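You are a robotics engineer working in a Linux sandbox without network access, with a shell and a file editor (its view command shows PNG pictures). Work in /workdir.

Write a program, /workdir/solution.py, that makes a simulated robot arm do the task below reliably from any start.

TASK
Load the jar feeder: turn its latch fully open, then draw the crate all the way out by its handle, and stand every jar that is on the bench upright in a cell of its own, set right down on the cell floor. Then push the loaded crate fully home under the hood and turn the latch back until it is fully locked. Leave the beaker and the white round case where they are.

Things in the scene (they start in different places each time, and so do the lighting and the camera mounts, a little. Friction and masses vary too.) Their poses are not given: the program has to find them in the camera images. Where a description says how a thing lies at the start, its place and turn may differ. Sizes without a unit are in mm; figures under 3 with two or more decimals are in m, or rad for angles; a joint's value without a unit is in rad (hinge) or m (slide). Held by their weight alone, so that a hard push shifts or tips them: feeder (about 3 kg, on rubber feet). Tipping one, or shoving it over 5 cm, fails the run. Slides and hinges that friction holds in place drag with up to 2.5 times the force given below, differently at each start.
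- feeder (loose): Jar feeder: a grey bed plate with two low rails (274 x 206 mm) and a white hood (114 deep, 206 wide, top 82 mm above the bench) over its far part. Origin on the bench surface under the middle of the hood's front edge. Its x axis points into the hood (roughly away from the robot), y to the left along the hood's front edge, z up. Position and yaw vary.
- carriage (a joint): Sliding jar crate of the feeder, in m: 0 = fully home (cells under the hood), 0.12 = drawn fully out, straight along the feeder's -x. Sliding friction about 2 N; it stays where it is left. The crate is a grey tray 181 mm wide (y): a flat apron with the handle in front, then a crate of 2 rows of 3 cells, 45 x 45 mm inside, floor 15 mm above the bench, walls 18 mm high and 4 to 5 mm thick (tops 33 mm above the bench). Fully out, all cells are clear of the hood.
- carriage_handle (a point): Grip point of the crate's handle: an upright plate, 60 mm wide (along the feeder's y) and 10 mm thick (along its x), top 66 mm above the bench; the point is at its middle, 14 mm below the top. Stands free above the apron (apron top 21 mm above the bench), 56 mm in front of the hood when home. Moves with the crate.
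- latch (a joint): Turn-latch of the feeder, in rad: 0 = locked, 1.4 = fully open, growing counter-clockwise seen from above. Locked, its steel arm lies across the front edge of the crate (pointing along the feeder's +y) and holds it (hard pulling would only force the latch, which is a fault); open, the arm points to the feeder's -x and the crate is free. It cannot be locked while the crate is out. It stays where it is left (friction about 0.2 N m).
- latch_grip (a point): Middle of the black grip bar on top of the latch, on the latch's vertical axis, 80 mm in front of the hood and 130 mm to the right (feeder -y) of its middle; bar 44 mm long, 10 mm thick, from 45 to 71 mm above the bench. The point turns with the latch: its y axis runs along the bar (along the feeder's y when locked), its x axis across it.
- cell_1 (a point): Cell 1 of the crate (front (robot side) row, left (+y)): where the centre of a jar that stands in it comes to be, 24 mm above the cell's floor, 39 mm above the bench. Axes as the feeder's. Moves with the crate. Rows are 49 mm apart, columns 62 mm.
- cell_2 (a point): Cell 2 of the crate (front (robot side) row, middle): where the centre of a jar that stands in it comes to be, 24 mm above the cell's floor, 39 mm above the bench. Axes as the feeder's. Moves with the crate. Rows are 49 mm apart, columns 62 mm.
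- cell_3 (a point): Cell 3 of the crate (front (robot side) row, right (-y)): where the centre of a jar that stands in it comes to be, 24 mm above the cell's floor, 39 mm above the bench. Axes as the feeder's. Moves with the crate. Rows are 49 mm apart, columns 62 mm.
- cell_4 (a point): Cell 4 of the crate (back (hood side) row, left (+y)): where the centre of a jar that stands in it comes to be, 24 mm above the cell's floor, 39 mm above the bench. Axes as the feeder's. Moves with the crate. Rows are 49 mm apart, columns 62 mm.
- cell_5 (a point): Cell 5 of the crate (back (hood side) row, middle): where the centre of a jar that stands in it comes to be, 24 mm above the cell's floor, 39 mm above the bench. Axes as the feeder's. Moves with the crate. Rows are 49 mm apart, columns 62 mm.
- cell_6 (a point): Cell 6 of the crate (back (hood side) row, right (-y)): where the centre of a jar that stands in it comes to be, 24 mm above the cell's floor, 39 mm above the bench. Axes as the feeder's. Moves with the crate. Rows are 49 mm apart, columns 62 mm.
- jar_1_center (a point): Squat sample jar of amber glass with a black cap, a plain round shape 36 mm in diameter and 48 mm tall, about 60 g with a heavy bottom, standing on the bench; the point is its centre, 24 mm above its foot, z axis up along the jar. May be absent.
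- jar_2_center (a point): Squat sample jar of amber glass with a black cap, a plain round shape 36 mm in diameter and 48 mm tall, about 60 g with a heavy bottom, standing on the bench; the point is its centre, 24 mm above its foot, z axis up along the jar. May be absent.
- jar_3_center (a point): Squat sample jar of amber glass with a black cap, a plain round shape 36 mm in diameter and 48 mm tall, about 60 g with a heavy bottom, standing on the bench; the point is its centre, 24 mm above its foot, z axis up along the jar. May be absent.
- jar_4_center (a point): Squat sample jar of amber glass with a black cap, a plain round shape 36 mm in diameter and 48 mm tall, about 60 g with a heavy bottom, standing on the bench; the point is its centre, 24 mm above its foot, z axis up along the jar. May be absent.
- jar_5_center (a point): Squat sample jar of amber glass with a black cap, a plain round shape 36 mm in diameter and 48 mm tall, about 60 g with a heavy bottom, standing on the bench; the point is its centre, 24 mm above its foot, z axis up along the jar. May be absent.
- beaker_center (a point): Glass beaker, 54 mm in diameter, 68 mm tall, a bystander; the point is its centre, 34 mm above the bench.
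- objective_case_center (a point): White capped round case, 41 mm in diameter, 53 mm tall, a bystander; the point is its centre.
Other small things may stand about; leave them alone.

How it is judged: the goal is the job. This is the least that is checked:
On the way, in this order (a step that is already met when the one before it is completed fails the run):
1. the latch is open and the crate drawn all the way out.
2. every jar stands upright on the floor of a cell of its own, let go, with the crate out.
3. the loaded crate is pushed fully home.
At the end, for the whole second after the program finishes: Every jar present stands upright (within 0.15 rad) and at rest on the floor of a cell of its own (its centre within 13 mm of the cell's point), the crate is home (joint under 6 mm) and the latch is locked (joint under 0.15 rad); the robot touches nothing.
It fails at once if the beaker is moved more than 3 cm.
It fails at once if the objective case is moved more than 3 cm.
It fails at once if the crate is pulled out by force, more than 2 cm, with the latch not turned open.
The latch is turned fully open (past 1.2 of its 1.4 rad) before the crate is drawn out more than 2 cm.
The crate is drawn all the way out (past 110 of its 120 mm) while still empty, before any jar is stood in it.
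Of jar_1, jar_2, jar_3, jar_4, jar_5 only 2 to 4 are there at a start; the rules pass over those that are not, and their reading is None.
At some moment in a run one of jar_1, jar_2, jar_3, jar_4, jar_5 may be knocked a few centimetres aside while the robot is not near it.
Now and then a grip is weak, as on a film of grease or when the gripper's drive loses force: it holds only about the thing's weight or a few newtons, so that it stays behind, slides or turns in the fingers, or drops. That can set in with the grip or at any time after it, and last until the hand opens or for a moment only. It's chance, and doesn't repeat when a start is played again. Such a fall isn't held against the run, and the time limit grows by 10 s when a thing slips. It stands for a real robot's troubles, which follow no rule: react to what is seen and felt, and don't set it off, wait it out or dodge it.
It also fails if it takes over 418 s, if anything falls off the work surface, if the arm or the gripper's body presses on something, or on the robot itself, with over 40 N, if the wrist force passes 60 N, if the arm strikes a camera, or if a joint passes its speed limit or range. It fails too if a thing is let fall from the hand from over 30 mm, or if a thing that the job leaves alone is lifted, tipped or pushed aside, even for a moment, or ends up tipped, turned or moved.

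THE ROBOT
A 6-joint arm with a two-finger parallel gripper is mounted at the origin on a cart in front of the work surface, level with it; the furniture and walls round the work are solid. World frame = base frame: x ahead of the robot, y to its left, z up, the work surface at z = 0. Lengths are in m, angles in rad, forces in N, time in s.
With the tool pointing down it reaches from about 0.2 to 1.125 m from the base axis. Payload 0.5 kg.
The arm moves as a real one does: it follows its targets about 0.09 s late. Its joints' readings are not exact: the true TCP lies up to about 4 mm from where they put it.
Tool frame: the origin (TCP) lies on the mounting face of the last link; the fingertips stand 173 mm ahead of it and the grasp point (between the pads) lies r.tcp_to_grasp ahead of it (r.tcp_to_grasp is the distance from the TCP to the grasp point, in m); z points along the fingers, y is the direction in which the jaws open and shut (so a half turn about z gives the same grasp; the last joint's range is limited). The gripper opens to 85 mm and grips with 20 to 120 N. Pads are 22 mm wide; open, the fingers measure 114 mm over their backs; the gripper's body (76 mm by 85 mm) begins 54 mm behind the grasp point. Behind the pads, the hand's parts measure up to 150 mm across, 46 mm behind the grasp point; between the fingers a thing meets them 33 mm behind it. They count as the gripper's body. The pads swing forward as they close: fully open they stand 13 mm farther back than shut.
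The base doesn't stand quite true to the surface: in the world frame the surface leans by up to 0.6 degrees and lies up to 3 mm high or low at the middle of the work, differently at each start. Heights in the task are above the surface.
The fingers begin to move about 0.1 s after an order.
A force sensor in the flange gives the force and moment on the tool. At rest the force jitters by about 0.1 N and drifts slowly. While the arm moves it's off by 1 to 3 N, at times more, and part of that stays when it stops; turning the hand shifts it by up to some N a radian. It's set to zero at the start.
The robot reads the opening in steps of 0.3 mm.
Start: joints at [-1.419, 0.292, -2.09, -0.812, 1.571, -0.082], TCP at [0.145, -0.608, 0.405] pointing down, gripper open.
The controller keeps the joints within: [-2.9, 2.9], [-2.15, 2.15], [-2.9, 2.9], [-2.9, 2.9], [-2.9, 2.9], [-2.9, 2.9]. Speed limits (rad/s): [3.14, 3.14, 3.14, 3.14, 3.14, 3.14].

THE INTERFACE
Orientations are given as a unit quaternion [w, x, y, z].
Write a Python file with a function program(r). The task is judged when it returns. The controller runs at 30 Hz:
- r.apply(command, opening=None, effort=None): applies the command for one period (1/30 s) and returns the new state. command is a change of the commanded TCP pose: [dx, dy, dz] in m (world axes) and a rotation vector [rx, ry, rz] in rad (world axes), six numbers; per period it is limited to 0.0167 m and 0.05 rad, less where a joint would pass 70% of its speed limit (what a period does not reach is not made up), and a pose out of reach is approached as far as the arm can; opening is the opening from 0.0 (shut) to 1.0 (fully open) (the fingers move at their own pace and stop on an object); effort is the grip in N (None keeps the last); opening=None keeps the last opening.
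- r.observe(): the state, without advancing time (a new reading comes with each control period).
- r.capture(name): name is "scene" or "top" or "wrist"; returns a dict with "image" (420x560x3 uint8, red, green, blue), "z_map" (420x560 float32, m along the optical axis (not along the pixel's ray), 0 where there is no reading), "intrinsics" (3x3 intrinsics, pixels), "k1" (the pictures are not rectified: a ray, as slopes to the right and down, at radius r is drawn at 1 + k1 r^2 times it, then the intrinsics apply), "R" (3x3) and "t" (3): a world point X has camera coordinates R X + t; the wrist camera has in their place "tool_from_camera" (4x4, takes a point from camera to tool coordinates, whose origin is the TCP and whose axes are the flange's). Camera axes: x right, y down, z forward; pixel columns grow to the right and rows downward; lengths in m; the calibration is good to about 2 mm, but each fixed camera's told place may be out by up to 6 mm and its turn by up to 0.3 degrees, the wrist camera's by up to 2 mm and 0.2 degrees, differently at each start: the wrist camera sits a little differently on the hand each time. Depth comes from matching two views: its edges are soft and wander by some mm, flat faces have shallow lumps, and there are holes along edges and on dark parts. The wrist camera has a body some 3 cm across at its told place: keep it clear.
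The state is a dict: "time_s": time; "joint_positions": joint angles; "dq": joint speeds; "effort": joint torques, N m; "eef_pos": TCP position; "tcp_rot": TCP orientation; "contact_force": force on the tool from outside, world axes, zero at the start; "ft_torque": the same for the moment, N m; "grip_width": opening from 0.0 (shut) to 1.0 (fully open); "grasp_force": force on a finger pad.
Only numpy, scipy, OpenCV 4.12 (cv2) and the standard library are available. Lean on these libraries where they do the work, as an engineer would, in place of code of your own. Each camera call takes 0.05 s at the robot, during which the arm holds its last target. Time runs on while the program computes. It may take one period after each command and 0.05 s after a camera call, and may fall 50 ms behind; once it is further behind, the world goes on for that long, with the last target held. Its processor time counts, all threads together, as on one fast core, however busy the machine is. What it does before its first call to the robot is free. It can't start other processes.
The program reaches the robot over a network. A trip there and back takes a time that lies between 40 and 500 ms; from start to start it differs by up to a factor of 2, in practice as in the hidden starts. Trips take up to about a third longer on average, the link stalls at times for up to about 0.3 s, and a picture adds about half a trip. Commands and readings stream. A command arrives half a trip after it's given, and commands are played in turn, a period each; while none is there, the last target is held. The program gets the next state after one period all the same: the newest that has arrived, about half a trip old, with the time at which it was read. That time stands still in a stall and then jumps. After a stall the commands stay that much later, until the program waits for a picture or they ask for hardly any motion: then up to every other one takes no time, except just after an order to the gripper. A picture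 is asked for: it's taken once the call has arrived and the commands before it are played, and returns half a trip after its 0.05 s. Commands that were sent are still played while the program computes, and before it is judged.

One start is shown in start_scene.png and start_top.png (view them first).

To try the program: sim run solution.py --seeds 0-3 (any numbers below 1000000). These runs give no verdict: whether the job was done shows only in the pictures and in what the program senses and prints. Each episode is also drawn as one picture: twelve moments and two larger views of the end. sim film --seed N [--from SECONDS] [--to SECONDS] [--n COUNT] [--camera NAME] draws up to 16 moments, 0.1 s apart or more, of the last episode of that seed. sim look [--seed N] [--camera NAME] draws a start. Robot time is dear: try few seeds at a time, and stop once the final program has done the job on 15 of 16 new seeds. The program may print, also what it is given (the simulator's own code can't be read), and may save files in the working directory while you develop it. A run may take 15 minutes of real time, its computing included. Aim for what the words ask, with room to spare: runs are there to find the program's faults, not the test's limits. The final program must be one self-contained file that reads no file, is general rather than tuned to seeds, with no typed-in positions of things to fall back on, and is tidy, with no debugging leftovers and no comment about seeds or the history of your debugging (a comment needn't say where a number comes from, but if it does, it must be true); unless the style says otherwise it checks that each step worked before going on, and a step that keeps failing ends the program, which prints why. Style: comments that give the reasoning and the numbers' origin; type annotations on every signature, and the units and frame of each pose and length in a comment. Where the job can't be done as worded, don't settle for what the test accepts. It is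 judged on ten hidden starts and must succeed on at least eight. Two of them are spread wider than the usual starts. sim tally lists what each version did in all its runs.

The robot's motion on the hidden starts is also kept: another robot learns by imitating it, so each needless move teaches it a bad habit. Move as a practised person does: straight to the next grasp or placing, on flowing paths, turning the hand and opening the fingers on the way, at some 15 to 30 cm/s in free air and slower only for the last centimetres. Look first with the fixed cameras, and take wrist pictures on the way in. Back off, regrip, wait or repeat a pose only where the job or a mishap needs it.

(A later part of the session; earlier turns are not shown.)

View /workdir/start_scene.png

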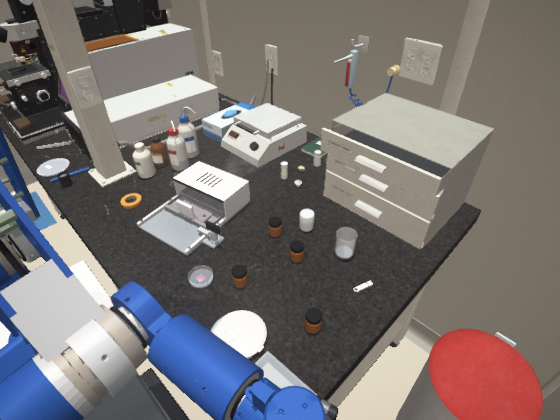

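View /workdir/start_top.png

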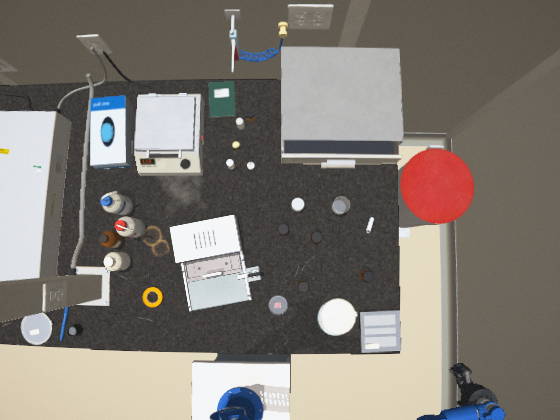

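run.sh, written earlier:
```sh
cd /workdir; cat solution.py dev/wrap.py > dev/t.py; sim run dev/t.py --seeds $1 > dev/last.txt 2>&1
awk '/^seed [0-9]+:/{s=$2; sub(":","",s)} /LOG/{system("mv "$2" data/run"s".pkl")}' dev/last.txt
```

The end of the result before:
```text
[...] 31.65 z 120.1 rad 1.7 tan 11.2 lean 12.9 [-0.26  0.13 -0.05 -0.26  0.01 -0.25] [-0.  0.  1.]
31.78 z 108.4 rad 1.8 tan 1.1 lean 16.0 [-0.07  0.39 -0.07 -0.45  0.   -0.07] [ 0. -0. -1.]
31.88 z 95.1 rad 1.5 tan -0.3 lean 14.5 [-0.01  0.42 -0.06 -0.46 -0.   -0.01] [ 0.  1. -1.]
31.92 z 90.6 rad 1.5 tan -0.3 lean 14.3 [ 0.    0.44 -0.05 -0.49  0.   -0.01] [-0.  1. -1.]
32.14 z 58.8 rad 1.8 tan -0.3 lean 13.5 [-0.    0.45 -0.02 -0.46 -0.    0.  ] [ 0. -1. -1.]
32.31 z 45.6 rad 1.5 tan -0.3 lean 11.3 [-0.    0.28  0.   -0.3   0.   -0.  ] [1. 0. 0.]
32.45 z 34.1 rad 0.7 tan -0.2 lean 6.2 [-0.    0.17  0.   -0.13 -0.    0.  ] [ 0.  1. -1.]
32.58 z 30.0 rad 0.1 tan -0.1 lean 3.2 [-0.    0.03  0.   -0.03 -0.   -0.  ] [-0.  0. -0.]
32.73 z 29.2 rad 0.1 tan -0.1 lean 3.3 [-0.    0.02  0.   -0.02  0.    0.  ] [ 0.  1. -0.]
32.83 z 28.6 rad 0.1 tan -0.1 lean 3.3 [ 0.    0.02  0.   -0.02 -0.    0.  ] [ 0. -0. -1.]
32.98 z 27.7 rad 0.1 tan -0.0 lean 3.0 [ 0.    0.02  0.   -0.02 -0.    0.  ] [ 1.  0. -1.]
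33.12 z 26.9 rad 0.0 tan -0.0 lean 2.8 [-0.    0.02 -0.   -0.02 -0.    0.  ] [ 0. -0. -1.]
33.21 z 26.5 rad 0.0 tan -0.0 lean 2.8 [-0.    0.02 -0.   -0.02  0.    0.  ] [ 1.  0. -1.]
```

```bash
cd /workdir; python3 - <<'E'
s=open('solution.py').read()
def rep(a,b,n=1):
    global s
    assert s.count(a)==n,(a,s.count(a)); s=s.replace(a,b)
def between(a,b,new):
    global s
    i=s.index(a); j=s.index(b,i); s=s[:i]+new+s[j:]
rep('''FAST, NEAR, SLOW = 0.28, 0.18, 0.05  # m/s: across free air, up and down, last centimetres
''','''# m/s across free air, up and down, and over the last centimetres. A sinking hand was measured
# to swing outwards by 1 mm for every 0.05 m/s, and a cell leaves a jar only 4.5 mm.
FAST, NEAR, SLOW = 0.28, 0.18, 0.04
POISE = 0.032  # a jar is looked at this far over its resting place: 14 mm over a cell's walls
''')
rep('''        self.camera_shift: Array | None = None''','''        self.looks = 0
        self.camera_shift: Array | None = None''')
rep('''        # The arm rests a little off its command. Take up half of that: the rest may be settling.
        self.pose = self.pose + np.clip(self.measured() - self.pose, -0.004, 0.004) / 2
''','''        # The first reading, from which commands are counted, is a little off the controller's own
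        # target. The mean difference over all looks gives that offset, free of the arm's settling.
        self.looks += 1
        self.pose = self.pose + np.clip(self.measured() - self.pose, -0.003, 0.003) / self.looks
''')
between('    def travel(','    def reach(','''    def travel(self, goal: Array, over: float, gap: float | None = None,
               stop: Callable[[], bool] = lambda: False) -> bool:
        """Sweep to a hand pose at world z `over` (m), turning and setting the gap (m) on the way."""
        legs = [(at_z(self.pose, over), NEAR)] if over > self.pose[2] + 0.003 else []
        legs.append((at_z(goal, over), FAST))
        if goal[2] < over:
            legs.append((goal, NEAR))
        return self.move(legs, 0.6, stop, gap)

''')
rep('''        self.arm.travel(np.r_[where[:2], self.view.bench(where) + height, yaw, 0.0], gap)
''','''        z = self.view.bench(where) + height
        self.arm.travel(np.r_[where[:2], z, yaw, 0.0], z, gap)
''')
between('    def sight_feeder(','    def sight_bar(','''    def sight_feeder(self, reach: float = 0.012, turns: Sequence[float] = (0.0,)) -> None:
        """Correct the feeder's pose from the hood, by up to `reach` (m) and within `turns` (rad)."""
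        hood = self.view.match(HOOD, compose(self.feeder, HOOD_X, 0), reach, turns)
        DEBUG and print("  hood", (local(self.feeder, compose(hood, -HOOD_X, 0)) * 1000).round(1), round(hood[2] - self.feeder[2], 4))
        self.feeder = compose(hood, -HOOD_X, 0)

''')
rep('''            self.sight_feeder()
            angle = self.latch_angle()''','''            self.sight_feeder(turns=np.linspace(-0.045, 0.045, 7))  # the hood is seen nearly whole
            angle = self.latch_angle()''')
rep('''        crate = self.view.match(WALLS, compose(self.feeder, CRATE_X - self.slide, 0), 0.012,
                                (-0.02, 0.0, 0.02))
        DEBUG and print("  crate", local(self.feeder, crate), crate[2] - self.feeder[2])
        self.feeder = compose(crate, self.slide - CRATE_X, 0)
''','''        self.sight_feeder()
        crate = self.view.match(WALLS, self.crate(), 0.020, (-0.02, 0.0, 0.02))
        DEBUG and print("  crate", (local(self.crate(), crate) * 1000).round(1), round(crate[2] - self.feeder[2], 4))
        self.slide = CRATE_X - local(self.feeder, crate)[0]
        self.feeder = compose(crate, self.slide - CRATE_X, 0)
''')
between('    def cell(self','    def sight_crate(','''    def crate(self) -> Array:
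        """Flat pose of the middle of the six cells."""
        return compose(self.feeder, CRATE_X - self.slide, 0)

    def cell(self, number: int) -> Array:
        """Flat pose of a cell."""
        return compose(self.crate(), *CELLS[number])

    def crate_is_out(self) -> bool:
        """Whether the crate, which a jar can shove, is still out, to within what can be seen."""
        return self.slide > TRAVEL - 0.007

''')
rep("local(compose(self.feeder, CRATE_X - self.slide, 0), proud)","local(self.crate(), proud)")
between('    def load(self','        # The nearest jar first','''    def load(self) -> None:
        """Stand every jar in a cell; ends over the handle."""
        for _ in range(self.jar_count + 3 * TRIES):
            if not self.crate_is_out():
                print("the crate has been shoved in")
                self.hover_handle(0.0, 0.0)
                self.draw_crate()
            if self.waiting:
                self.load_one()
            elif not self.crate_is_loaded():
                print("not every jar is in its cell")
                self.search()
            elif self.crate_is_out():
                return
        raise Failure("the jars could not all be stood in the crate")

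    def load_one(self) -> None:
        """Fetch a waiting jar and set it down. If that goes wrong, it is waiting again."""
''')
rep('''        jar = self.sight_jar(expected)
        if jar is None:
            print("a jar is not where it was")
            return False
''','''        if (np.abs(local(self.crate(), expected)) < np.add(WALLS.half, 0.02)).all():
            self.sight_crate()  # a jar lost here may have dropped right into a cell
        jar = self.sight_jar(expected) if self.missing() else None
        if jar is None:
            self.search()
            return
''')
rep('''            self.waiting.append(jar.centre)
            return True
''','''            self.waiting.append(jar.centre)
            return
''',2)
rep("        return self.deliver(Jar(","        self.deliver(Jar(")
between('    def deliver(','    def sight_held(','''    def deliver(self, held: Jar) -> None:
        """Carry a jar to a cell, or to the bench if it sits askew in the hand or the crate is in.

        `held` is the jar's pose in tool axes, from the fingertips (m)."""
        arm, lost_at = self.arm, []

        def dropped() -> bool:
            """Whether the fingers have closed on nothing; notes where the hand was then."""
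            if arm.gap() < 2 * JAR_RADIUS - 0.008:
                lost_at.append(arm.measured())
            return bool(lost_at)

        def fit_for_cell() -> bool:
            """Whether the jar can go into the crate as things are."""
            return abs(upright_pitch(held)) < MAX_PLACING_PITCH and self.crate_is_out()

        for _ in range(TRIES):
            number = self.next_cell() if fit_for_cell() else None
            goal = self.placing(held, number)
            if arm.travel(at_z(goal, goal[2] + POISE), self.view.bench(goal) + CARRY, stop=dropped):
                self.view = arm.look()
            if dropped():
                break
            held = self.sight_held(held)
            if number is not None:
                self.sight_crate()
                if number in self.filled or not fit_for_cell():
                    continue
            goal = self.placing(held, number)
            if self.set_down(goal):
                arm.release(JAR_GAP)
                if number is None:
                    self.waiting.append(goal[:3] + hand_rotation(goal).apply(held.centre))
                else:
                    self.filled.add(number)
                return
            if dropped():
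                break
            print("a jar did not go right down")
        else:
            raise Failure("a jar cannot be set down")
        print("a jar slipped from the fingers")
        self.waiting.append(np.r_[lost_at[0][:2], JAR_LENGTH / 2])  # look for it there first

''')
between("        near = self.view.points[::2, ::2]","        if len(points) < 50","""        points = (self.view.points[::2, ::2].reshape(-1, 3) - pose[:3]) @ hand_rotation(pose).as_matrix()
        # Between the pads, ahead of the palm, and short of the neighbours and the cell's walls.
        points = points[(np.abs(points - [0, 0, -0.005]) < [0.025, 0.014, 0.037]).all(axis=1)]
""")
between("        # Slowly from just above","        DEBUG and print(\"  set down","""        # Get in line before the walls, then go 1 mm past the floor: the arm was measured to give
        # about 10 N a mm. The thresholds are no less than the sensor's 3 N error in motion.
        if arm.move([(at_z(goal, goal[2] + POISE - 0.005), SLOW), (at_z(goal, goal[2] - 0.001), SLOW)],
                    0.3, lambda: pressed(6)):
            arm.arrive()
            arm.move([(at_z(goal, goal[2] - 0.005), 0.004)], 0.1, lambda: pressed(3))
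""")
between("    def search(","def upright_pitch","""    def missing(self) -> int:
        \"\"\"How many jars are neither in a cell nor waiting at a known place.\"\"\"
        return self.jar_count - len(self.filled) - len(self.waiting)

    def search(self) -> None:
        \"\"\"Find the missing jars near the hand: in its newest picture, else with the fixed cameras.\"\"\"
        here, tall = self.arm.pose, self.clutter[self.clutter[:, 2] > HOVER]
        for camera in ("wrist", "scene", "top"):
            if self.missing() <= 0:
                return
            print(f"looking for a jar with the {camera} camera")
            view = self.view if camera == "wrist" else self.arm.look_fixed(camera)
            points = [jar.centre for jar in view.standing_jars(here, (0.25, 0.25))] + view.amber_spots()
            for point in sorted(points, key=lambda p: apart(p, here)):
                # Bottles come in amber too, so a find must have free air above it.
                if (self.missing() > 0 and not self.accounted_for(point) and apart(point, here) < 0.4
                        and (apart(tall, point) > 0.05).all()):
                    self.waiting.append(point)


""")
rep('''            DEBUG and print("   ", part.name, round(float(votes.mean()), 2), round(float(np.abs(votes).mean()), 2))
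''','''            DEBUG and (votes.mean() < .2 or votes.sum() < .7 * np.abs(votes).sum()) and print("   WEAK", part.name, round(float(votes.mean()), 2), round(float(np.abs(votes).mean()), 2))
''')
rep('''            DEBUG and print("    cap", np.nanmedian(height[top]).round(4), np.median(shade[top]), (face - surround)[i, j].round(2))
''','')
open('solution.py','w').write(s)
E
bash dev/run.sh 13-14; cat dev/last.txt
```

```text
seed 13: ran (68.34 s, 0.25 s of it while the program computed)
  peaks (forces smoothed over 0.04 s; joint_speed as a share of its limit): {'wrist_N': 23.06, 'joint_speed': 0.56}
  printed:
    4 jars to load
      look t=4.2 [-0.3 -0.7  1.4  0.1 -2.6]
      hood [-1.5 -4.5] 0.0
      look t=10.2 [ 0.8 -1.3  1.7 -1.4 -0.7]
      hood [0.1 4.6] -0.0242
      latch 1.41555419921875 [-0.08076197 -0.13011014]
      slide 0.001400904238224067 -0.0025146778225898503 [0.62132195 0.15386908 0.25634794]
      slid to 0.12033302711732916 [ 5.12775249 -3.95290721 14.10652169] 0.009475409836065573
      look t=16.7 [-0.6  0.9 -0.   0.4 -0.8]
      jar Jar(centre=array([ 0.40918151, -0.25009425,  0.02441118]), axis=array([0., 0., 1.])) moved [-2.   0.  -4.1] grasp [ 0.409 -0.25   0.024  0.256  0.   ] 0.04812164255169493
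      look t=22.1 [ 1.1  0.2 -1.1  0.5 -0.1]
      held [-3.  -0.3 -2.8] [-0.003  0.    -1.   ] 0.0003279550176370008
      hood [-1.5 -1.4] 0.0
      crate [-0.2  1.3] 0.0041
      set down [ 1.2  0.8  0.2  0.8 -4.8] -1.0000000000000078 8.198437244661877 22.828117311000824
      look t=27.1 [-0.3  0.5 -0.7  0.7  0.2]
      jar Jar(centre=array([ 0.51284818, -0.25642758,  0.02443712]), axis=array([0., 0., 1.])) moved [-5.  -1.  -3.7] grasp [ 0.513 -0.256  0.024  0.26   0.   ] 0.04025894641854797
      look t=32.2 [ 0.7 -0.2 -0.  -0.2 -0.8]
      held [-1.9 -0.5 -2. ] [ 0.     0.003 -1.   ] 0.0002966100622443981
      hood [-1.7 -1.2] 0.0
      crate [0.9 1.4] -0.0036
       cell 4 offset [1.7 0.9]
      set down [ 1.4  0.7  0.7  0.6 -6.6] -1.0000000000000009 13.880377465304933 23.2102569937706
      look t=37.1 [-0.4  0.5 -0.8  0.4  0.6]
      jar Jar(centre=array([ 0.65918151, -0.25009425,  0.02470418]), axis=array([0., 0., 1.])) moved [ 0.   0.  -3.1] grasp [ 0.659 -0.25   0.025 -0.043  0.   ] 0.014600795323005292
      look t=42.1 [-0.1  0.4 -0.2  0.9  0.3]
      held [-1.1 -0.2 -1.1] [-0.003 -0.002 -1.   ] 0.0003157627866296822
      hood [ 2.1 -1.6] 0.0
      crate [-0.7 -0.3] -0.002
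       cell 1 offset [2.1 0.3]
       cell 4 offset [2.1 0.3]
      set down [ 2.1 -0.   0.6 -0.4 -5.6] -1.0000000000000009 8.421412101080309 22.55579262971878
      look t=46.6 [-0.5 -0.4 -0.3 -0.4  1.1]
      jar Jar(centre=array([ 0.59218151, -0.26776091,  0.02454565]), axis=array([0., 0., 1.])) moved [-3.   1.  -3.4] grasp [ 0.592 -0.268  0.025  0.255  0.   ] 0.03162787811054462
      look t=51.3 [ 0.2 -0.3 -0.2 -0.4 -0.1]
      held [-2.  -0.4 -1.4] [ 0.001  0.007 -1.   ] 0.0003266349658747319
      hood [-0.7  0.3] 0.0
      crate [ 0.7 -0.4] 0.0033
       cell 1 offset [2.  0.2]
       cell 4 offset [1.8 0.3]
      set down [ 1.4  0.3  0.5  0.5 -5.6] -1.0000000000000009 12.23938078451615 23.24905961751938
      look t=55.9 [ 0.5 -0.3 -0.7  0.2 -0.2]
      hood [-3.1 -0.4] 0.0
      crate [0.7 0.3] -0.0013
       cell 3 offset [2.9 0.1]
       cell 4 offset [2.  0.8]
       cell 6 offset [ 2.6 -0.5]
      slide 0.11525680825114254 -0.000854545459151259 [0.61716099 0.150856   0.25684663]
      slid to -0.0025538561574682817 [-8.26471627  8.25671943 16.06797606] 0.009196721311475411
      look t=62.0 [ 1.   1.6 -0.6  2.2  1. ]
      hood [ 1.9 -0.6] 0.0
      slide -0.00025524452328678365 -0.001164711326360701 [0.61919482 0.15072222 0.25684663]
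      look t=66.8 [-0.7  0.  -0.9 -0.4  0.7]
      hood [ 3.4 -0.9] 0.0
      latch 0.042952375411987265 [-0.0816401  -0.13055399]
    done: the jars are loaded, the crate is home and the latch is locked
    LOG data/r_93688.pkl
seed 14: ran (65.27 s, 0.5 s of it while the program computed)
  peaks (forces smoothed over 0.04 s; joint_speed as a share of its limit): {'wrist_N': 23.28, 'joint_speed': 0.49}
  printed:
    4 jars to load
      look t=3.8 [-0.7 -0.6  1.7 -0.  -2.5]
      hood [  6.2 -10.9] 0.0
      look t=9.6 [ 0.4 -1.7  0.8 -1.8  0.3]
      hood [-0.9  3.4] -0.0038
      latch 1.3880835723876954 [-0.07967759 -0.12993997]
      slide 0.0005668721795082307 -0.0024905907511711296 [ 0.62133463 -0.01917848 -0.29087404]
      slid to 0.1198665232585091 [ 4.00548004  5.4941255  17.10101393] 0.009196721311475411
      look t=16.1 [ 0.2  2.1  0.4  3.1 -2.1]
      jar Jar(centre=array([ 0.40751199, -0.19219478,  0.02309752]), axis=array([0., 0., 1.])) moved [4.  4.  2.9] grasp [ 0.408 -0.192  0.023 -0.291  0.   ] 0.03849768961506086
      look t=20.9 [ 1.  -0.  -1.1 -0.1  0. ]
      held [-2.6 -0.  -1.8] [-0.008  0.003 -1.   ] 0.0003245343092927247
      hood [-0.2 -1.8] 0.0
      crate [-1.8  1.2] 0.0058
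      set down [ 1.3  1.   0.3  1.7 -5.2] -1.0000000000000009 11.055194897964489 22.93183833360672
      look t=25.0 [-0.3 -0.2 -0.5 -0.5  0.4]
      jar Jar(centre=array([ 0.59817865, -0.19486144,  0.02480379]), axis=array([0., 0., 1.])) moved [0.  4.  3.9] grasp [ 0.598 -0.195  0.025 -0.285  0.   ] 0.010325249935547844
      look t=29.7 [-0.   1.  -0.6  1.7  0.4]
      held [-1.3 -0.1 -1.5] [-0.014  0.01  -1.   ] 0.000329139896489224
      hood [-0.8 -1.5] 0.0
      crate [1.  1.4] -0.0048
       cell 4 offset [1.1 2. ]
      set down [ 0.7 -0.3 -0.8 -0.4 -1.1] -1.0000000000000009 3.3233315535658803 23.49203199148178
      look t=34.2 [-0.2 -0.  -0.3 -0.6  0.2]
      jar Jar(centre=array([ 0.54817865, -0.27152811,  0.02426286]), axis=array([0., 0., 1.])) moved [-2.   2.   3.2] grasp [ 0.548 -0.272  0.024 -0.29   0.   ] 0.06087537628726284
      look t=38.5 [ 0.6  0.7  0.1  1.4 -0.8]
      held [-1.3 -0.1 -1.5] [-0.015  0.009 -1.   ] 0.00032299452196655337
      hood [ 1.2 -0.7] 0.0
      crate [-0.6 -0.9] 0.002
       cell 1 offset [ 2.1 -0.3]
       cell 4 offset [1.6 1. ]
      set down [ 2.  -0.7  0.7 -0.4 -5.9] -1.0000000000000009 10.517665748071806 22.851269245147705
      look t=43.1 [-0.2 -0.1 -0.3 -0.7  0.1]
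      jar Jar(centre=array([ 0.38984532, -0.43586144,  0.02507151]), axis=array([0., 0., 1.])) moved [-3.   3.   3.8] grasp [ 0.39  -0.436  0.025 -0.288  0.   ] 0.046345851953957816
      look t=48.2 [ 0.5 -0.5  0.2 -0.5 -0.9]
      held [-1.4 -0.1  3.6] [-0.017  0.003 -1.   ] 0.0003156035352350796
      hood [-1.1  1.2] 0.0
      crate [ 0.6 -0.6] 0.0018
       cell 6 offset [3.1 0.3]
      set down [ 1.9 -0.5  0.5 -0.2 -6.5] -0.999999999999994 13.48591189025823 26.532297134399414
      look t=52.6 [ 0.8 -0.1 -0.9  0.5  0.9]
      hood [-2.7 -1.9] 0.0
      crate [1.5 1. ] -0.0027
       cell 3 offset [2.4 0.9]
       cell 4 offset [0.8 1.8]
       cell 6 offset [2.4 0.1]
      slide 0.11578880599141123 -0.0009020247831940741 [ 0.61710228 -0.0205337  -0.28873627]
      slid to -0.0029271533538604982 [-2.83758227  2.59387122  7.79723452] 0.009196721311475411
      look t=58.9 [ 0.7 -0.4 -0.6 -0.3  1. ]
      hood [2.4 0.6] 0.0
      slide -0.00034263455867773046 -0.0016938892602920363 [ 0.61962617 -0.02062148 -0.28873627]
      look t=63.7 [-0.4 -0.1 -0.9 -0.6  0.2]
      hood [ 2.7 -1.7] 0.0
      latch 0.040653772354125955 [-0.08055802 -0.12968035]
    done: the jars are loaded, the crate is home and the latch is locked
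    LOG data/r_94402.pkl
seed 13 drawn, picture: /workdir/pics/film_21_13.png
seed 14 drawn, picture: /workdir/pics/film_21_14.png
2 run
```

View /workdir/pics/film_21_14.png

```bash
cd /workdir; python3 dev/tr.py data/run14.pkl 53.5 64 4;  python3 dev/tip.py data/run14.pkl 3 37.6-40.6; python3 dev/show.py data/run14.pkl 4 6 10 11 12 13
```

View /workdir/pics/w.png

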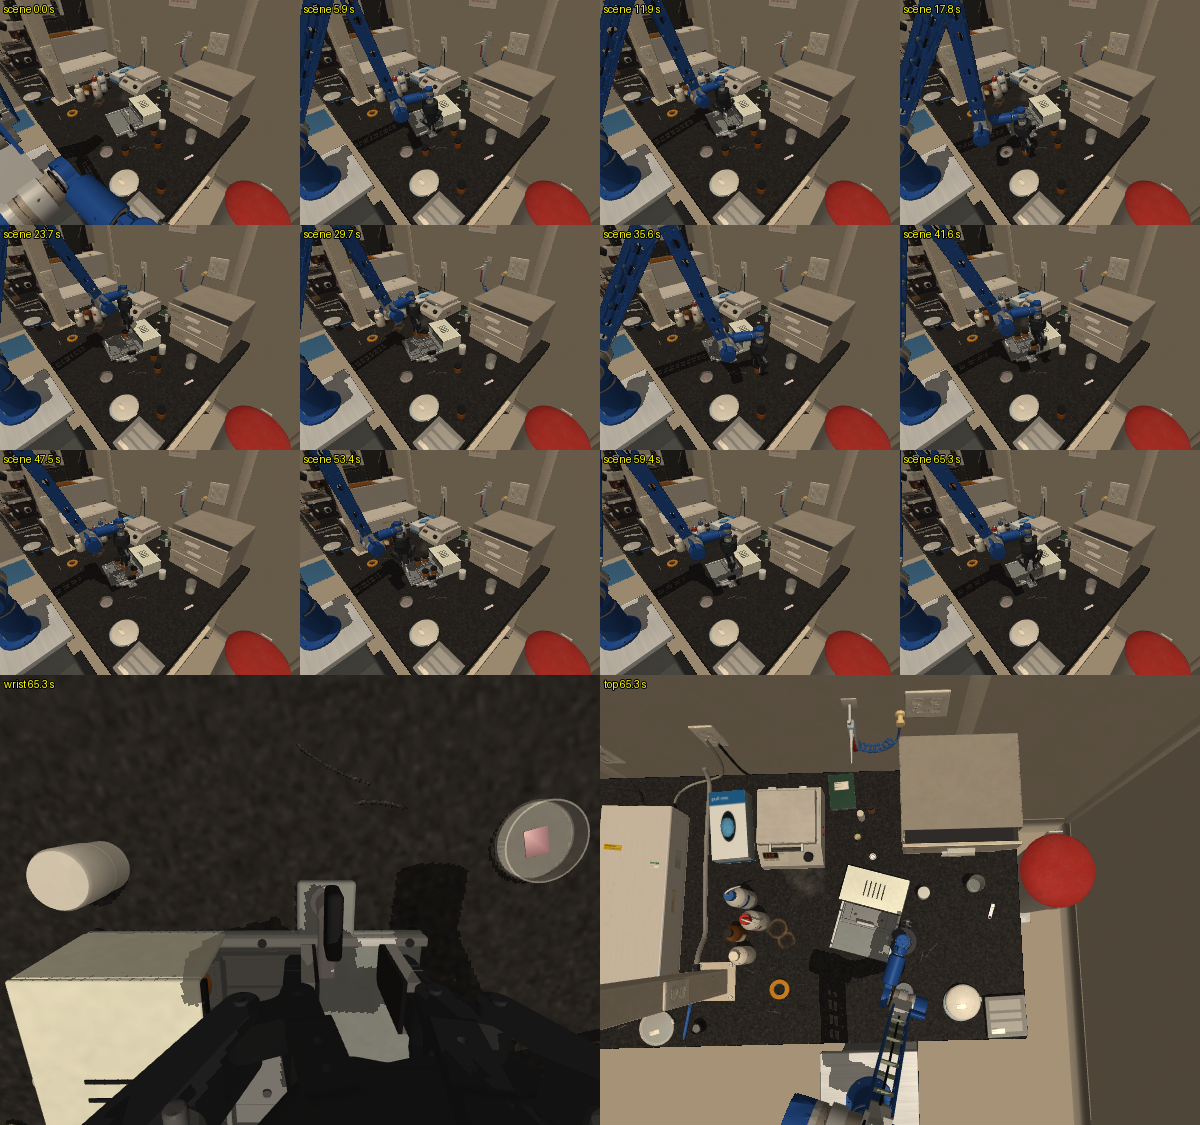

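```text
53.50 [451.9  30.2  75.2] [-0.3  2.5 31.4] yaw -1.856 F [-0.6 -0.1  0.4] Mz 0.00 w 30.1/30 g 0.0
53.57 [451.7  30.   65.9] [-0.5  2.2 23.1] yaw -1.856 F [-0.3  0.7 -0.5] Mz 0.01 w 30.1/30 g 0.0
53.76 [452.2  29.3  52.3] [-0.   1.6  9.5] yaw -1.856 F [-0.8  0.5  0.2] Mz 0.00 w 30.1/0 g 0.0
53.90 [452.2  28.3  46.2] [0.  0.6 3.4] yaw -1.858 F [0.  0.2 0.1] Mz 0.01 w 30.1/0 g 0.0
54.04 [452.3  27.6  44.5] [ 0.1 -0.1  1.7] yaw -1.859 F [0.1 0.2 0.5] Mz 0.01 w 29.5/0 g 0.0
54.17 [452.3  27.4  44.3] [ 0.1 -0.4  1.5] yaw -1.860 F [-0.1  0.5  0.1] Mz 0.01 w 11.7/0 g 0.0
54.31 [452.1  27.4  44.4] [-0.8 -0.1  1.6] yaw -1.860 F [-0.4  1.   1.2] Mz 0.03 w 9.2/0 g 33.3
54.44 [452.1  27.4  44.4] [-8.7  2.2  1.5] yaw -1.860 F [-0.6  0.8  1.8] Mz 0.04 w 9.2/0 g 33.3
54.58 [452.1  27.4  44.4] [-25.4   7.2   1.4] yaw -1.860 F [-0.3  1.   1.4] Mz 0.04 w 9.2/0 g 33.3
54.69 [452.1  27.2  44.4] [-43.9  12.5   1.2] yaw -1.859 F [-1.   4.   2.2] Mz 0.03 w 9.2/0 g 33.4
54.83 [460.4  24.8  44.4] [-54.   15.5   1.1] yaw -1.858 F [-4.2  3.8  8.7] Mz -0.00 w 9.2/0 g 34.3
54.97 [477.6  19.7  44.5] [-55.2  15.9   1.1] yaw -1.859 F [-3.8  3.   9.4] Mz -0.01 w 9.2/0 g 34.5
54.98 [480.   19.   44.6] [-68.9  20.    1. ] yaw -1.859 F [-3.8  3.9  9.2] Mz 0.01 w 9.2/0 g 34.4
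55.24 [515.9   8.4  44.9] [-41.7  12.    1.2] yaw -1.859 F [-2.   2.8  6.4] Mz 0.03 w 9.2/0 g 34.1
55.37 [524.6   5.7  44.9] [-38.   10.8   1.2] yaw -1.859 F [-5.4  3.8 11.4] Mz 0.02 w 9.2/0 g 34.8
55.49 [539.3   1.4  45.1] [-27.2   7.7   1.4] yaw -1.859 F [-1.9  3.1  8.1] Mz 0.02 w 9.2/0 g 34.3
55.63 [552.6  -2.5  45.2] [-15.3   4.1   1.5] yaw -1.859 F [-1.9  2.5  8.6] Mz 0.04 w 9.2/0 g 34.2
55.75 [558.   -4.1  45.2] [-10.    2.5   1.5] yaw -1.859 F [-2.7  2.8  8.4] Mz 0.02 w 9.2/0 g 34.2
55.89 [562.7  -5.5  45.3] [-5.2  1.2  1.6] yaw -1.859 F [-2.5  3.1  7.9] Mz 0.03 w 9.2/0 g 34.2
56.04 [565.6  -6.4  45.3] [-2.4  0.3  1.6] yaw -1.859 F [-2.8  2.6  7.8] Mz 0.03 w 9.2/0 g 34.2
56.17 [565.8  -6.4  45.3] [-2.2  0.2  1.6] yaw -1.859 F [-3.4  2.9  9.6] Mz 0.03 w 9.2/30 g 34.4
56.31 [565.8  -6.4  45.3] [-2.2  0.2  1.5] yaw -1.859 F [-3.7  2.7  9.5] Mz 0.02 w 9.2/30 g 34.4
56.44 [565.7  -6.6  44.8] [-2.2  0.1 -1.7] yaw -1.859 F [-0.  -0.4 -0.8] Mz 0.00 w 12.8/30 g 0.0
56.58 [565.8  -7.   43.6] [ -2.2  -0.4 -13.8] yaw -1.860 F [-0.2  0.2 -0.5] Mz 0.01 w 29.8/30 g 0.0
56.69 [566.9  -7.3  43.8] [ -1.   -0.4 -32.8] yaw -1.860 F [-0.4  0.1 -0.2] Mz 0.00 w 30.1/30 g 0.0
56.84 [567.2  -7.3  44.9] [  0.6   1.8 -51. ] yaw -1.860 F [-0.3  0.1 -1.2] Mz 0.00 w 30.1/30 g 0.0
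56.97 [567.5  -7.4  58.5] [  4.9   8.9 -48.2] yaw -1.860 F [-0.9  0.5 -1.4] Mz 0.02 w 30.1/30 g 0.0
57.10 [567.7  -7.7  80.1] [ 11.4  19.9 -29.3] yaw -1.851 F [ 0.9  0.6 -0.4] Mz 0.00 w 30.1/30 g 0.0
57.24 [565.8 -11.5  99.4] [ 16.7  28.9 -10.1] yaw -1.799 F [ 0.4 -0.8 -0.3] Mz 0.00 w 30.1/30 g 0.0
57.34 [564.5 -17.8 107.8] [22.6 35.4 -1.7] yaw -1.724 F [ 0.7  0.9 -0.6] Mz 0.01 w 30.1/30 g 0.0
57.51 [557.4 -32.7 110.6] [22.6 33.3  1.2] yaw -1.547 F [0.7 2.1 1.1] Mz 0.01 w 30.1/30 g 0.0
57.62 [550.9 -44.1 110. ] [23.3 34.8  0.5] yaw -1.413 F [ 0.7 -0.1  0.7] Mz 0.01 w 30.1/30 g 0.0
57.76 [543.7 -57.1 109.9] [23.3 34.6  0.4] yaw -1.257 F [-2.2 -1.2  0.5] Mz 0.01 w 30.1/30 g 0.0
57.90 [536.1 -70.8 109.8] [22.7 33.5  0.4] yaw -1.092 F [-0.9  0.1  0.8] Mz 0.01 w 30.1/30 g 0.0
58.02 [529.4 -82.9 109.9] [21.9 32.   0.4] yaw -0.946 F [ 0.9 -0.1 -0.6] Mz 0.00 w 30.1/30 g 0.0
58.17 [521.3 -97.5 109.9] [17.  23.2  0.4] yaw -0.771 F [1.3 0.2 0. ] Mz -0.01 w 30.1/30 g 0.0
58.31 [ 515.4 -108.1  109.9] [11.9 14.   0.4] yaw -0.646 F [-0.   1.2  0.2] Mz -0.01 w 30.1/30 g 0.0
58.41 [ 511.3 -115.4  109.9] [7.9 6.8 0.4] yaw -0.559 F [-0.3  0.3 -0.4] Mz -0.01 w 30.1/30 g 0.0
58.97 [ 504.  -122.8  110.5] [ 0.4 -0.6  1.8] yaw -0.460 F [ 0.2  0.3 -0.4] Mz -0.02 w 30.1/30 g 0.0
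59.08 [ 503.7 -122.7  110.7] [-1.2 -0.4 10.6] yaw -0.460 F [ 0.5 -0.3 -0.1] Mz -0.02 w 30.1/30 g 0.0
59.27 [ 503.5 -122.6  110.8] [-3.1 -0.1 29.3] yaw -0.460 F [ 0.4 -0.2  0.1] Mz -0.02 w 30.1/30 g 0.0
59.39 [ 503.9 -122.7  111.2] [-3.1 -0.2 47.9] yaw -0.457 F [ 0.5 -0.2  0. ] Mz -0.01 w 30.1/30 g 0.0
59.55 [ 505.8 -123.4   97.9] [-1.2 -0.8 44.4] yaw -0.449 F [-0.   0.3  0.2] Mz -0.01 w 30.1/30 g 0.0
59.68 [ 506.8 -123.8   77.9] [-0.2 -1.2 27.6] yaw -0.445 F [ 0.1 -0.1  0.6] Mz -0.01 w 30.1/30 g 0.0
59.81 [ 506.7 -123.8   62.4] [-0.2 -1.2 12.6] yaw -0.444 F [ 0.2 -0.3 -0.2] Mz -0.01 w 30.1/30 g 0.0
59.92 [ 506.8 -123.8   55.2] [-0.2 -1.2  5.4] yaw -0.444 F [0.3 0.2 0.1] Mz -0.01 w 30.1/0 g 0.0
60.01 [ 506.8 -123.8   52.6] [-0.2 -1.2  2.8] yaw -0.444 F [-0.4 -0.2 -0.3] Mz 0.00 w 30.1/0 g 0.0
60.21 [ 506.9 -123.8   51.5] [-0.1 -1.2  1.7] yaw -0.444 F [ 0.1 -0.   0.4] Mz -0.00 w 24.2/0 g 0.0
60.35 [ 507.  -123.6   51.6] [-0.  -1.1  1.8] yaw -0.444 F [-0.6  3.7  4.3] Mz -0.29 w 8.9/0 g 48.5
60.48 [ 506.9 -123.6   51.6] [-0.1 -1.1  1.8] yaw -0.444 F [-0.2  3.5  3.9] Mz -0.29 w 8.9/0 g 48.4
60.56 [ 507.  -123.6   51.6] [-0.  -1.   1.8] yaw -0.444 F [-0.9  2.4  3.5] Mz -0.31 w 8.9/0 g 48.4
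60.74 [ 507.  -123.3   51.6] [ 0.  -0.8  1.8] yaw -0.447 F [-0.5  1.5  3.2] Mz -0.19 w 8.9/0 g 48.0
60.88 [ 507.1 -123.2   51.6] [ 0.1 -0.6  1.8] yaw -0.494 F [-1.5 -0.2  3.6] Mz 0.25 w 8.9/0 g 48.0
61.00 [ 507.1 -123.2   51.6] [ 0.1 -0.6  1.8] yaw -0.609 F [-1.6  0.2  3.3] Mz 0.26 w 8.9/0 g 48.0
61.14 [ 507.  -123.2   51.6] [ 0.1 -0.6  1.8] yaw -0.772 F [-1.8 -0.   3.8] Mz 0.27 w 8.9/0 g 48.0
61.28 [ 507.  -123.2   51.6] [ 0.  -0.6  1.8] yaw -0.939 F [-1.8 -0.5  4.5] Mz 0.28 w 8.9/0 g 48.1
61.34 [ 507.  -123.2   51.6] [ 0.  -0.6  1.8] yaw -1.008 F [-1.9 -1.   3.1] Mz 0.26 w 8.9/0 g 48.1
61.51 [ 507.  -123.2   51.6] [-0.  -0.6  1.8] yaw -1.205 F [-2.   0.2  4.4] Mz 0.27 w 8.9/0 g 48.2
61.68 [ 506.9 -123.2   51.6] [-0.1 -0.6  1.7] yaw -1.370 F [-2.9 -0.   6.3] Mz 0.27 w 8.9/0 g 48.2
61.81 [ 506.9 -123.2   51.6] [-0.1 -0.6  1.7] yaw -1.511 F [-3.3 -0.5  6.5] Mz 0.27 w 8.9/0 g 48.3
61.91 [ 506.9 -123.2   51.5] [-0.1 -0.6  1.7] yaw -1.628 F [-4.1 -0.6  7.6] Mz 0.27 w 8.9/0 g 48.4
62.07 [ 506.8 -123.1   51.5] [-0.2 -0.6  1.7] yaw -1.788 F [-3.2 -0.2  7.8] Mz 0.26 w 8.9/30 g 48.5
62.15 [ 506.8 -123.1   51.5] [-0.2 -0.6  1.7] yaw -1.833 F [-3.8 -0.5  7.6] Mz 0.25 w 8.9/30 g 48.5
62.34 [ 506.8 -123.1   51.5] [-0.2 -0.6  0.1] yaw -1.855 F [-3.7 -0.6  7.5] Mz 0.25 w 8.9/30 g 48.6
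62.47 [ 506.8 -123.1   50.8] [-0.2 -0.6 -9. ] yaw -1.858 F [0.5 0.2 0.4] Mz 0.00 w 22.0/30 g 0.0
62.61 [ 506.8 -123.1   50.6] [ -0.1  -0.6 -26.7] yaw -1.859 F [0.1 0.  0.3] Mz -0.00 w 30.1/30 g 0.0
62.73 [ 506.6 -123.1   49.9] [ -0.1  -0.6 -46.2] yaw -1.860 F [-0.5  0.  -0.9] Mz -0.01 w 30.1/30 g 0.0
62.86 [ 505.9 -122.8   56.4] [ -0.3  -0.5 -50.6] yaw -1.860 F [ 0.1  0.8 -0.2] Mz 0.00 w 30.1/30 g 0.0
62.99 [ 504.4 -122.2   73.9] [ -1.6  -0.  -35.8] yaw -1.860 F [ 0.   0.5 -0.3] Mz 0.00 w 30.1/30 g 0.0
63.15 [ 504.  -122.1   96. ] [ -1.9   0.1 -13.8] yaw -1.860 F [-0.1 -0.2  0.8] Mz -0.01 w 30.1/30 g 0.0
37.62 z 121.1 rad 0.1 tan -43.3 lean -2.9 [ 0.44 -0.   -0.08 -0.09  0.    0.41] [-0. -0.  1.]
37.71 z 120.3 rad -0.7 tan -24.0 lean 0.2 [ 0.36 -0.   -0.07 -0.15  0.    0.33] [ 1.  1. -0.]
37.83 z 115.2 rad -0.1 tan -4.8 lean 10.3 [ 0.18  0.22 -0.06 -0.31 -0.    0.17] [0. 0. 1.]
37.92 z 103.5 rad -0.9 tan 1.3 lean 8.9 [ 0.07  0.3  -0.06 -0.33 -0.    0.07] [ 1. -1.  0.]
38.04 z 87.9 rad -1.6 tan 3.0 lean 6.0 [-0.    0.26 -0.03 -0.28 -0.    0.01] [ 0. -0. -0.]
38.58 z 71.4 rad -2.8 tan 3.1 lean 0.5 [-0.  0.  0.  0.  0.  0.] [1. 0. 0.]
38.67 z 71.3 rad -2.9 tan 3.1 lean 0.3 [-0.  0.  0. -0.  0.  0.] [ 0. -0.  0.]
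38.77 z 71.1 rad -3.0 tan 3.1 lean 0.0 [ 0.  0.  0.  0.  0. -0.] [ 1. -0. -0.]
38.87 z 71.0 rad -3.0 tan 3.1 lean -0.3 [ 0.  0.  0. -0. -0.  0.] [ 1. -0. -0.]
38.96 z 70.3 rad -3.2 tan 3.2 lean -1.4 [-0.    0.02 -0.   -0.    0.    0.  ] [ 0. -0. -0.]
39.07 z 67.6 rad -4.1 tan 2.3 lean -6.7 [-0.02  0.06  0.    0.04  0.   -0.03] [ 2. -1. -0.]
39.17 z 63.6 rad -4.6 tan 1.2 lean -15.1 [-0.02  0.08  0.04 -0.    0.02 -0.02] [ 1.  0. -0.]
39.27 z 59.4 rad -4.0 tan 0.6 lean -20.4 [-0.    0.09  0.01 -0.05  0.   -0.01] [ 0. -0. -0.]
39.35 z 56.9 rad -3.2 tan 0.3 lean -19.0 [-0.    0.09  0.01 -0.11  0.   -0.  ] [ 0. -0. -0.]
39.46 z 53.0 rad -2.4 tan 0.2 lean -17.3 [ 0.    0.09 -0.   -0.1  -0.    0.  ] [ 0.  0. -0.]
39.58 z 48.5 rad -1.9 tan 0.1 lean -16.2 [-0.    0.09 -0.   -0.1  -0.   -0.  ] [ 1. -0. -0.]
39.66 z 45.3 rad -1.6 tan 0.1 lean -15.6 [-0.    0.09  0.   -0.1   0.    0.  ] [ 1. -0. -0.]
39.76 z 41.5 rad -1.4 tan 0.1 lean -15.0 [-0.    0.09  0.   -0.09  0.    0.  ] [ 1. -0. -0.]
39.84 z 38.8 rad -1.1 tan 0.1 lean -14.2 [ 0.    0.04  0.01 -0.12 -0.   -0.  ] [-3.  1.  9.]
39.98 z 38.7 rad 0.7 tan -0.0 lean -8.0 [ 0.    0.    0.   -0.01 -0.    0.  ] [-2.  1. 10.]
40.08 z 38.7 rad 0.7 tan -0.1 lean -7.8 [ 0.  0.  0.  0.  0. -0.] [-2.  1. 10.]
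40.15 z 38.7 rad 0.7 tan -0.1 lean -7.8 [-0.  0.  0.  0.  0.  0.] [-2.  1. 10.]
40.27 z 38.7 rad 0.7 tan -0.1 lean -7.8 [-0.  0.  0.  0. -0. -0.] [-2.  1. 10.]
40.36 z 38.1 rad 0.3 tan -0.0 lean -9.3 [ 0.    0.02  0.01 -0.01  0.    0.  ] [-1.  1. -0.]
40.48 z 37.2 rad 0.0 tan 0.0 lean -10.9 [ 0.    0.01 -0.    0.    0.   -0.  ] [-0.  0.  0.]
40.58 z 37.1 rad 0.0 tan 0.0 lean -11.1 [-0. -0.  0. -0. -0. -0.] [0. 0. 0.]
```

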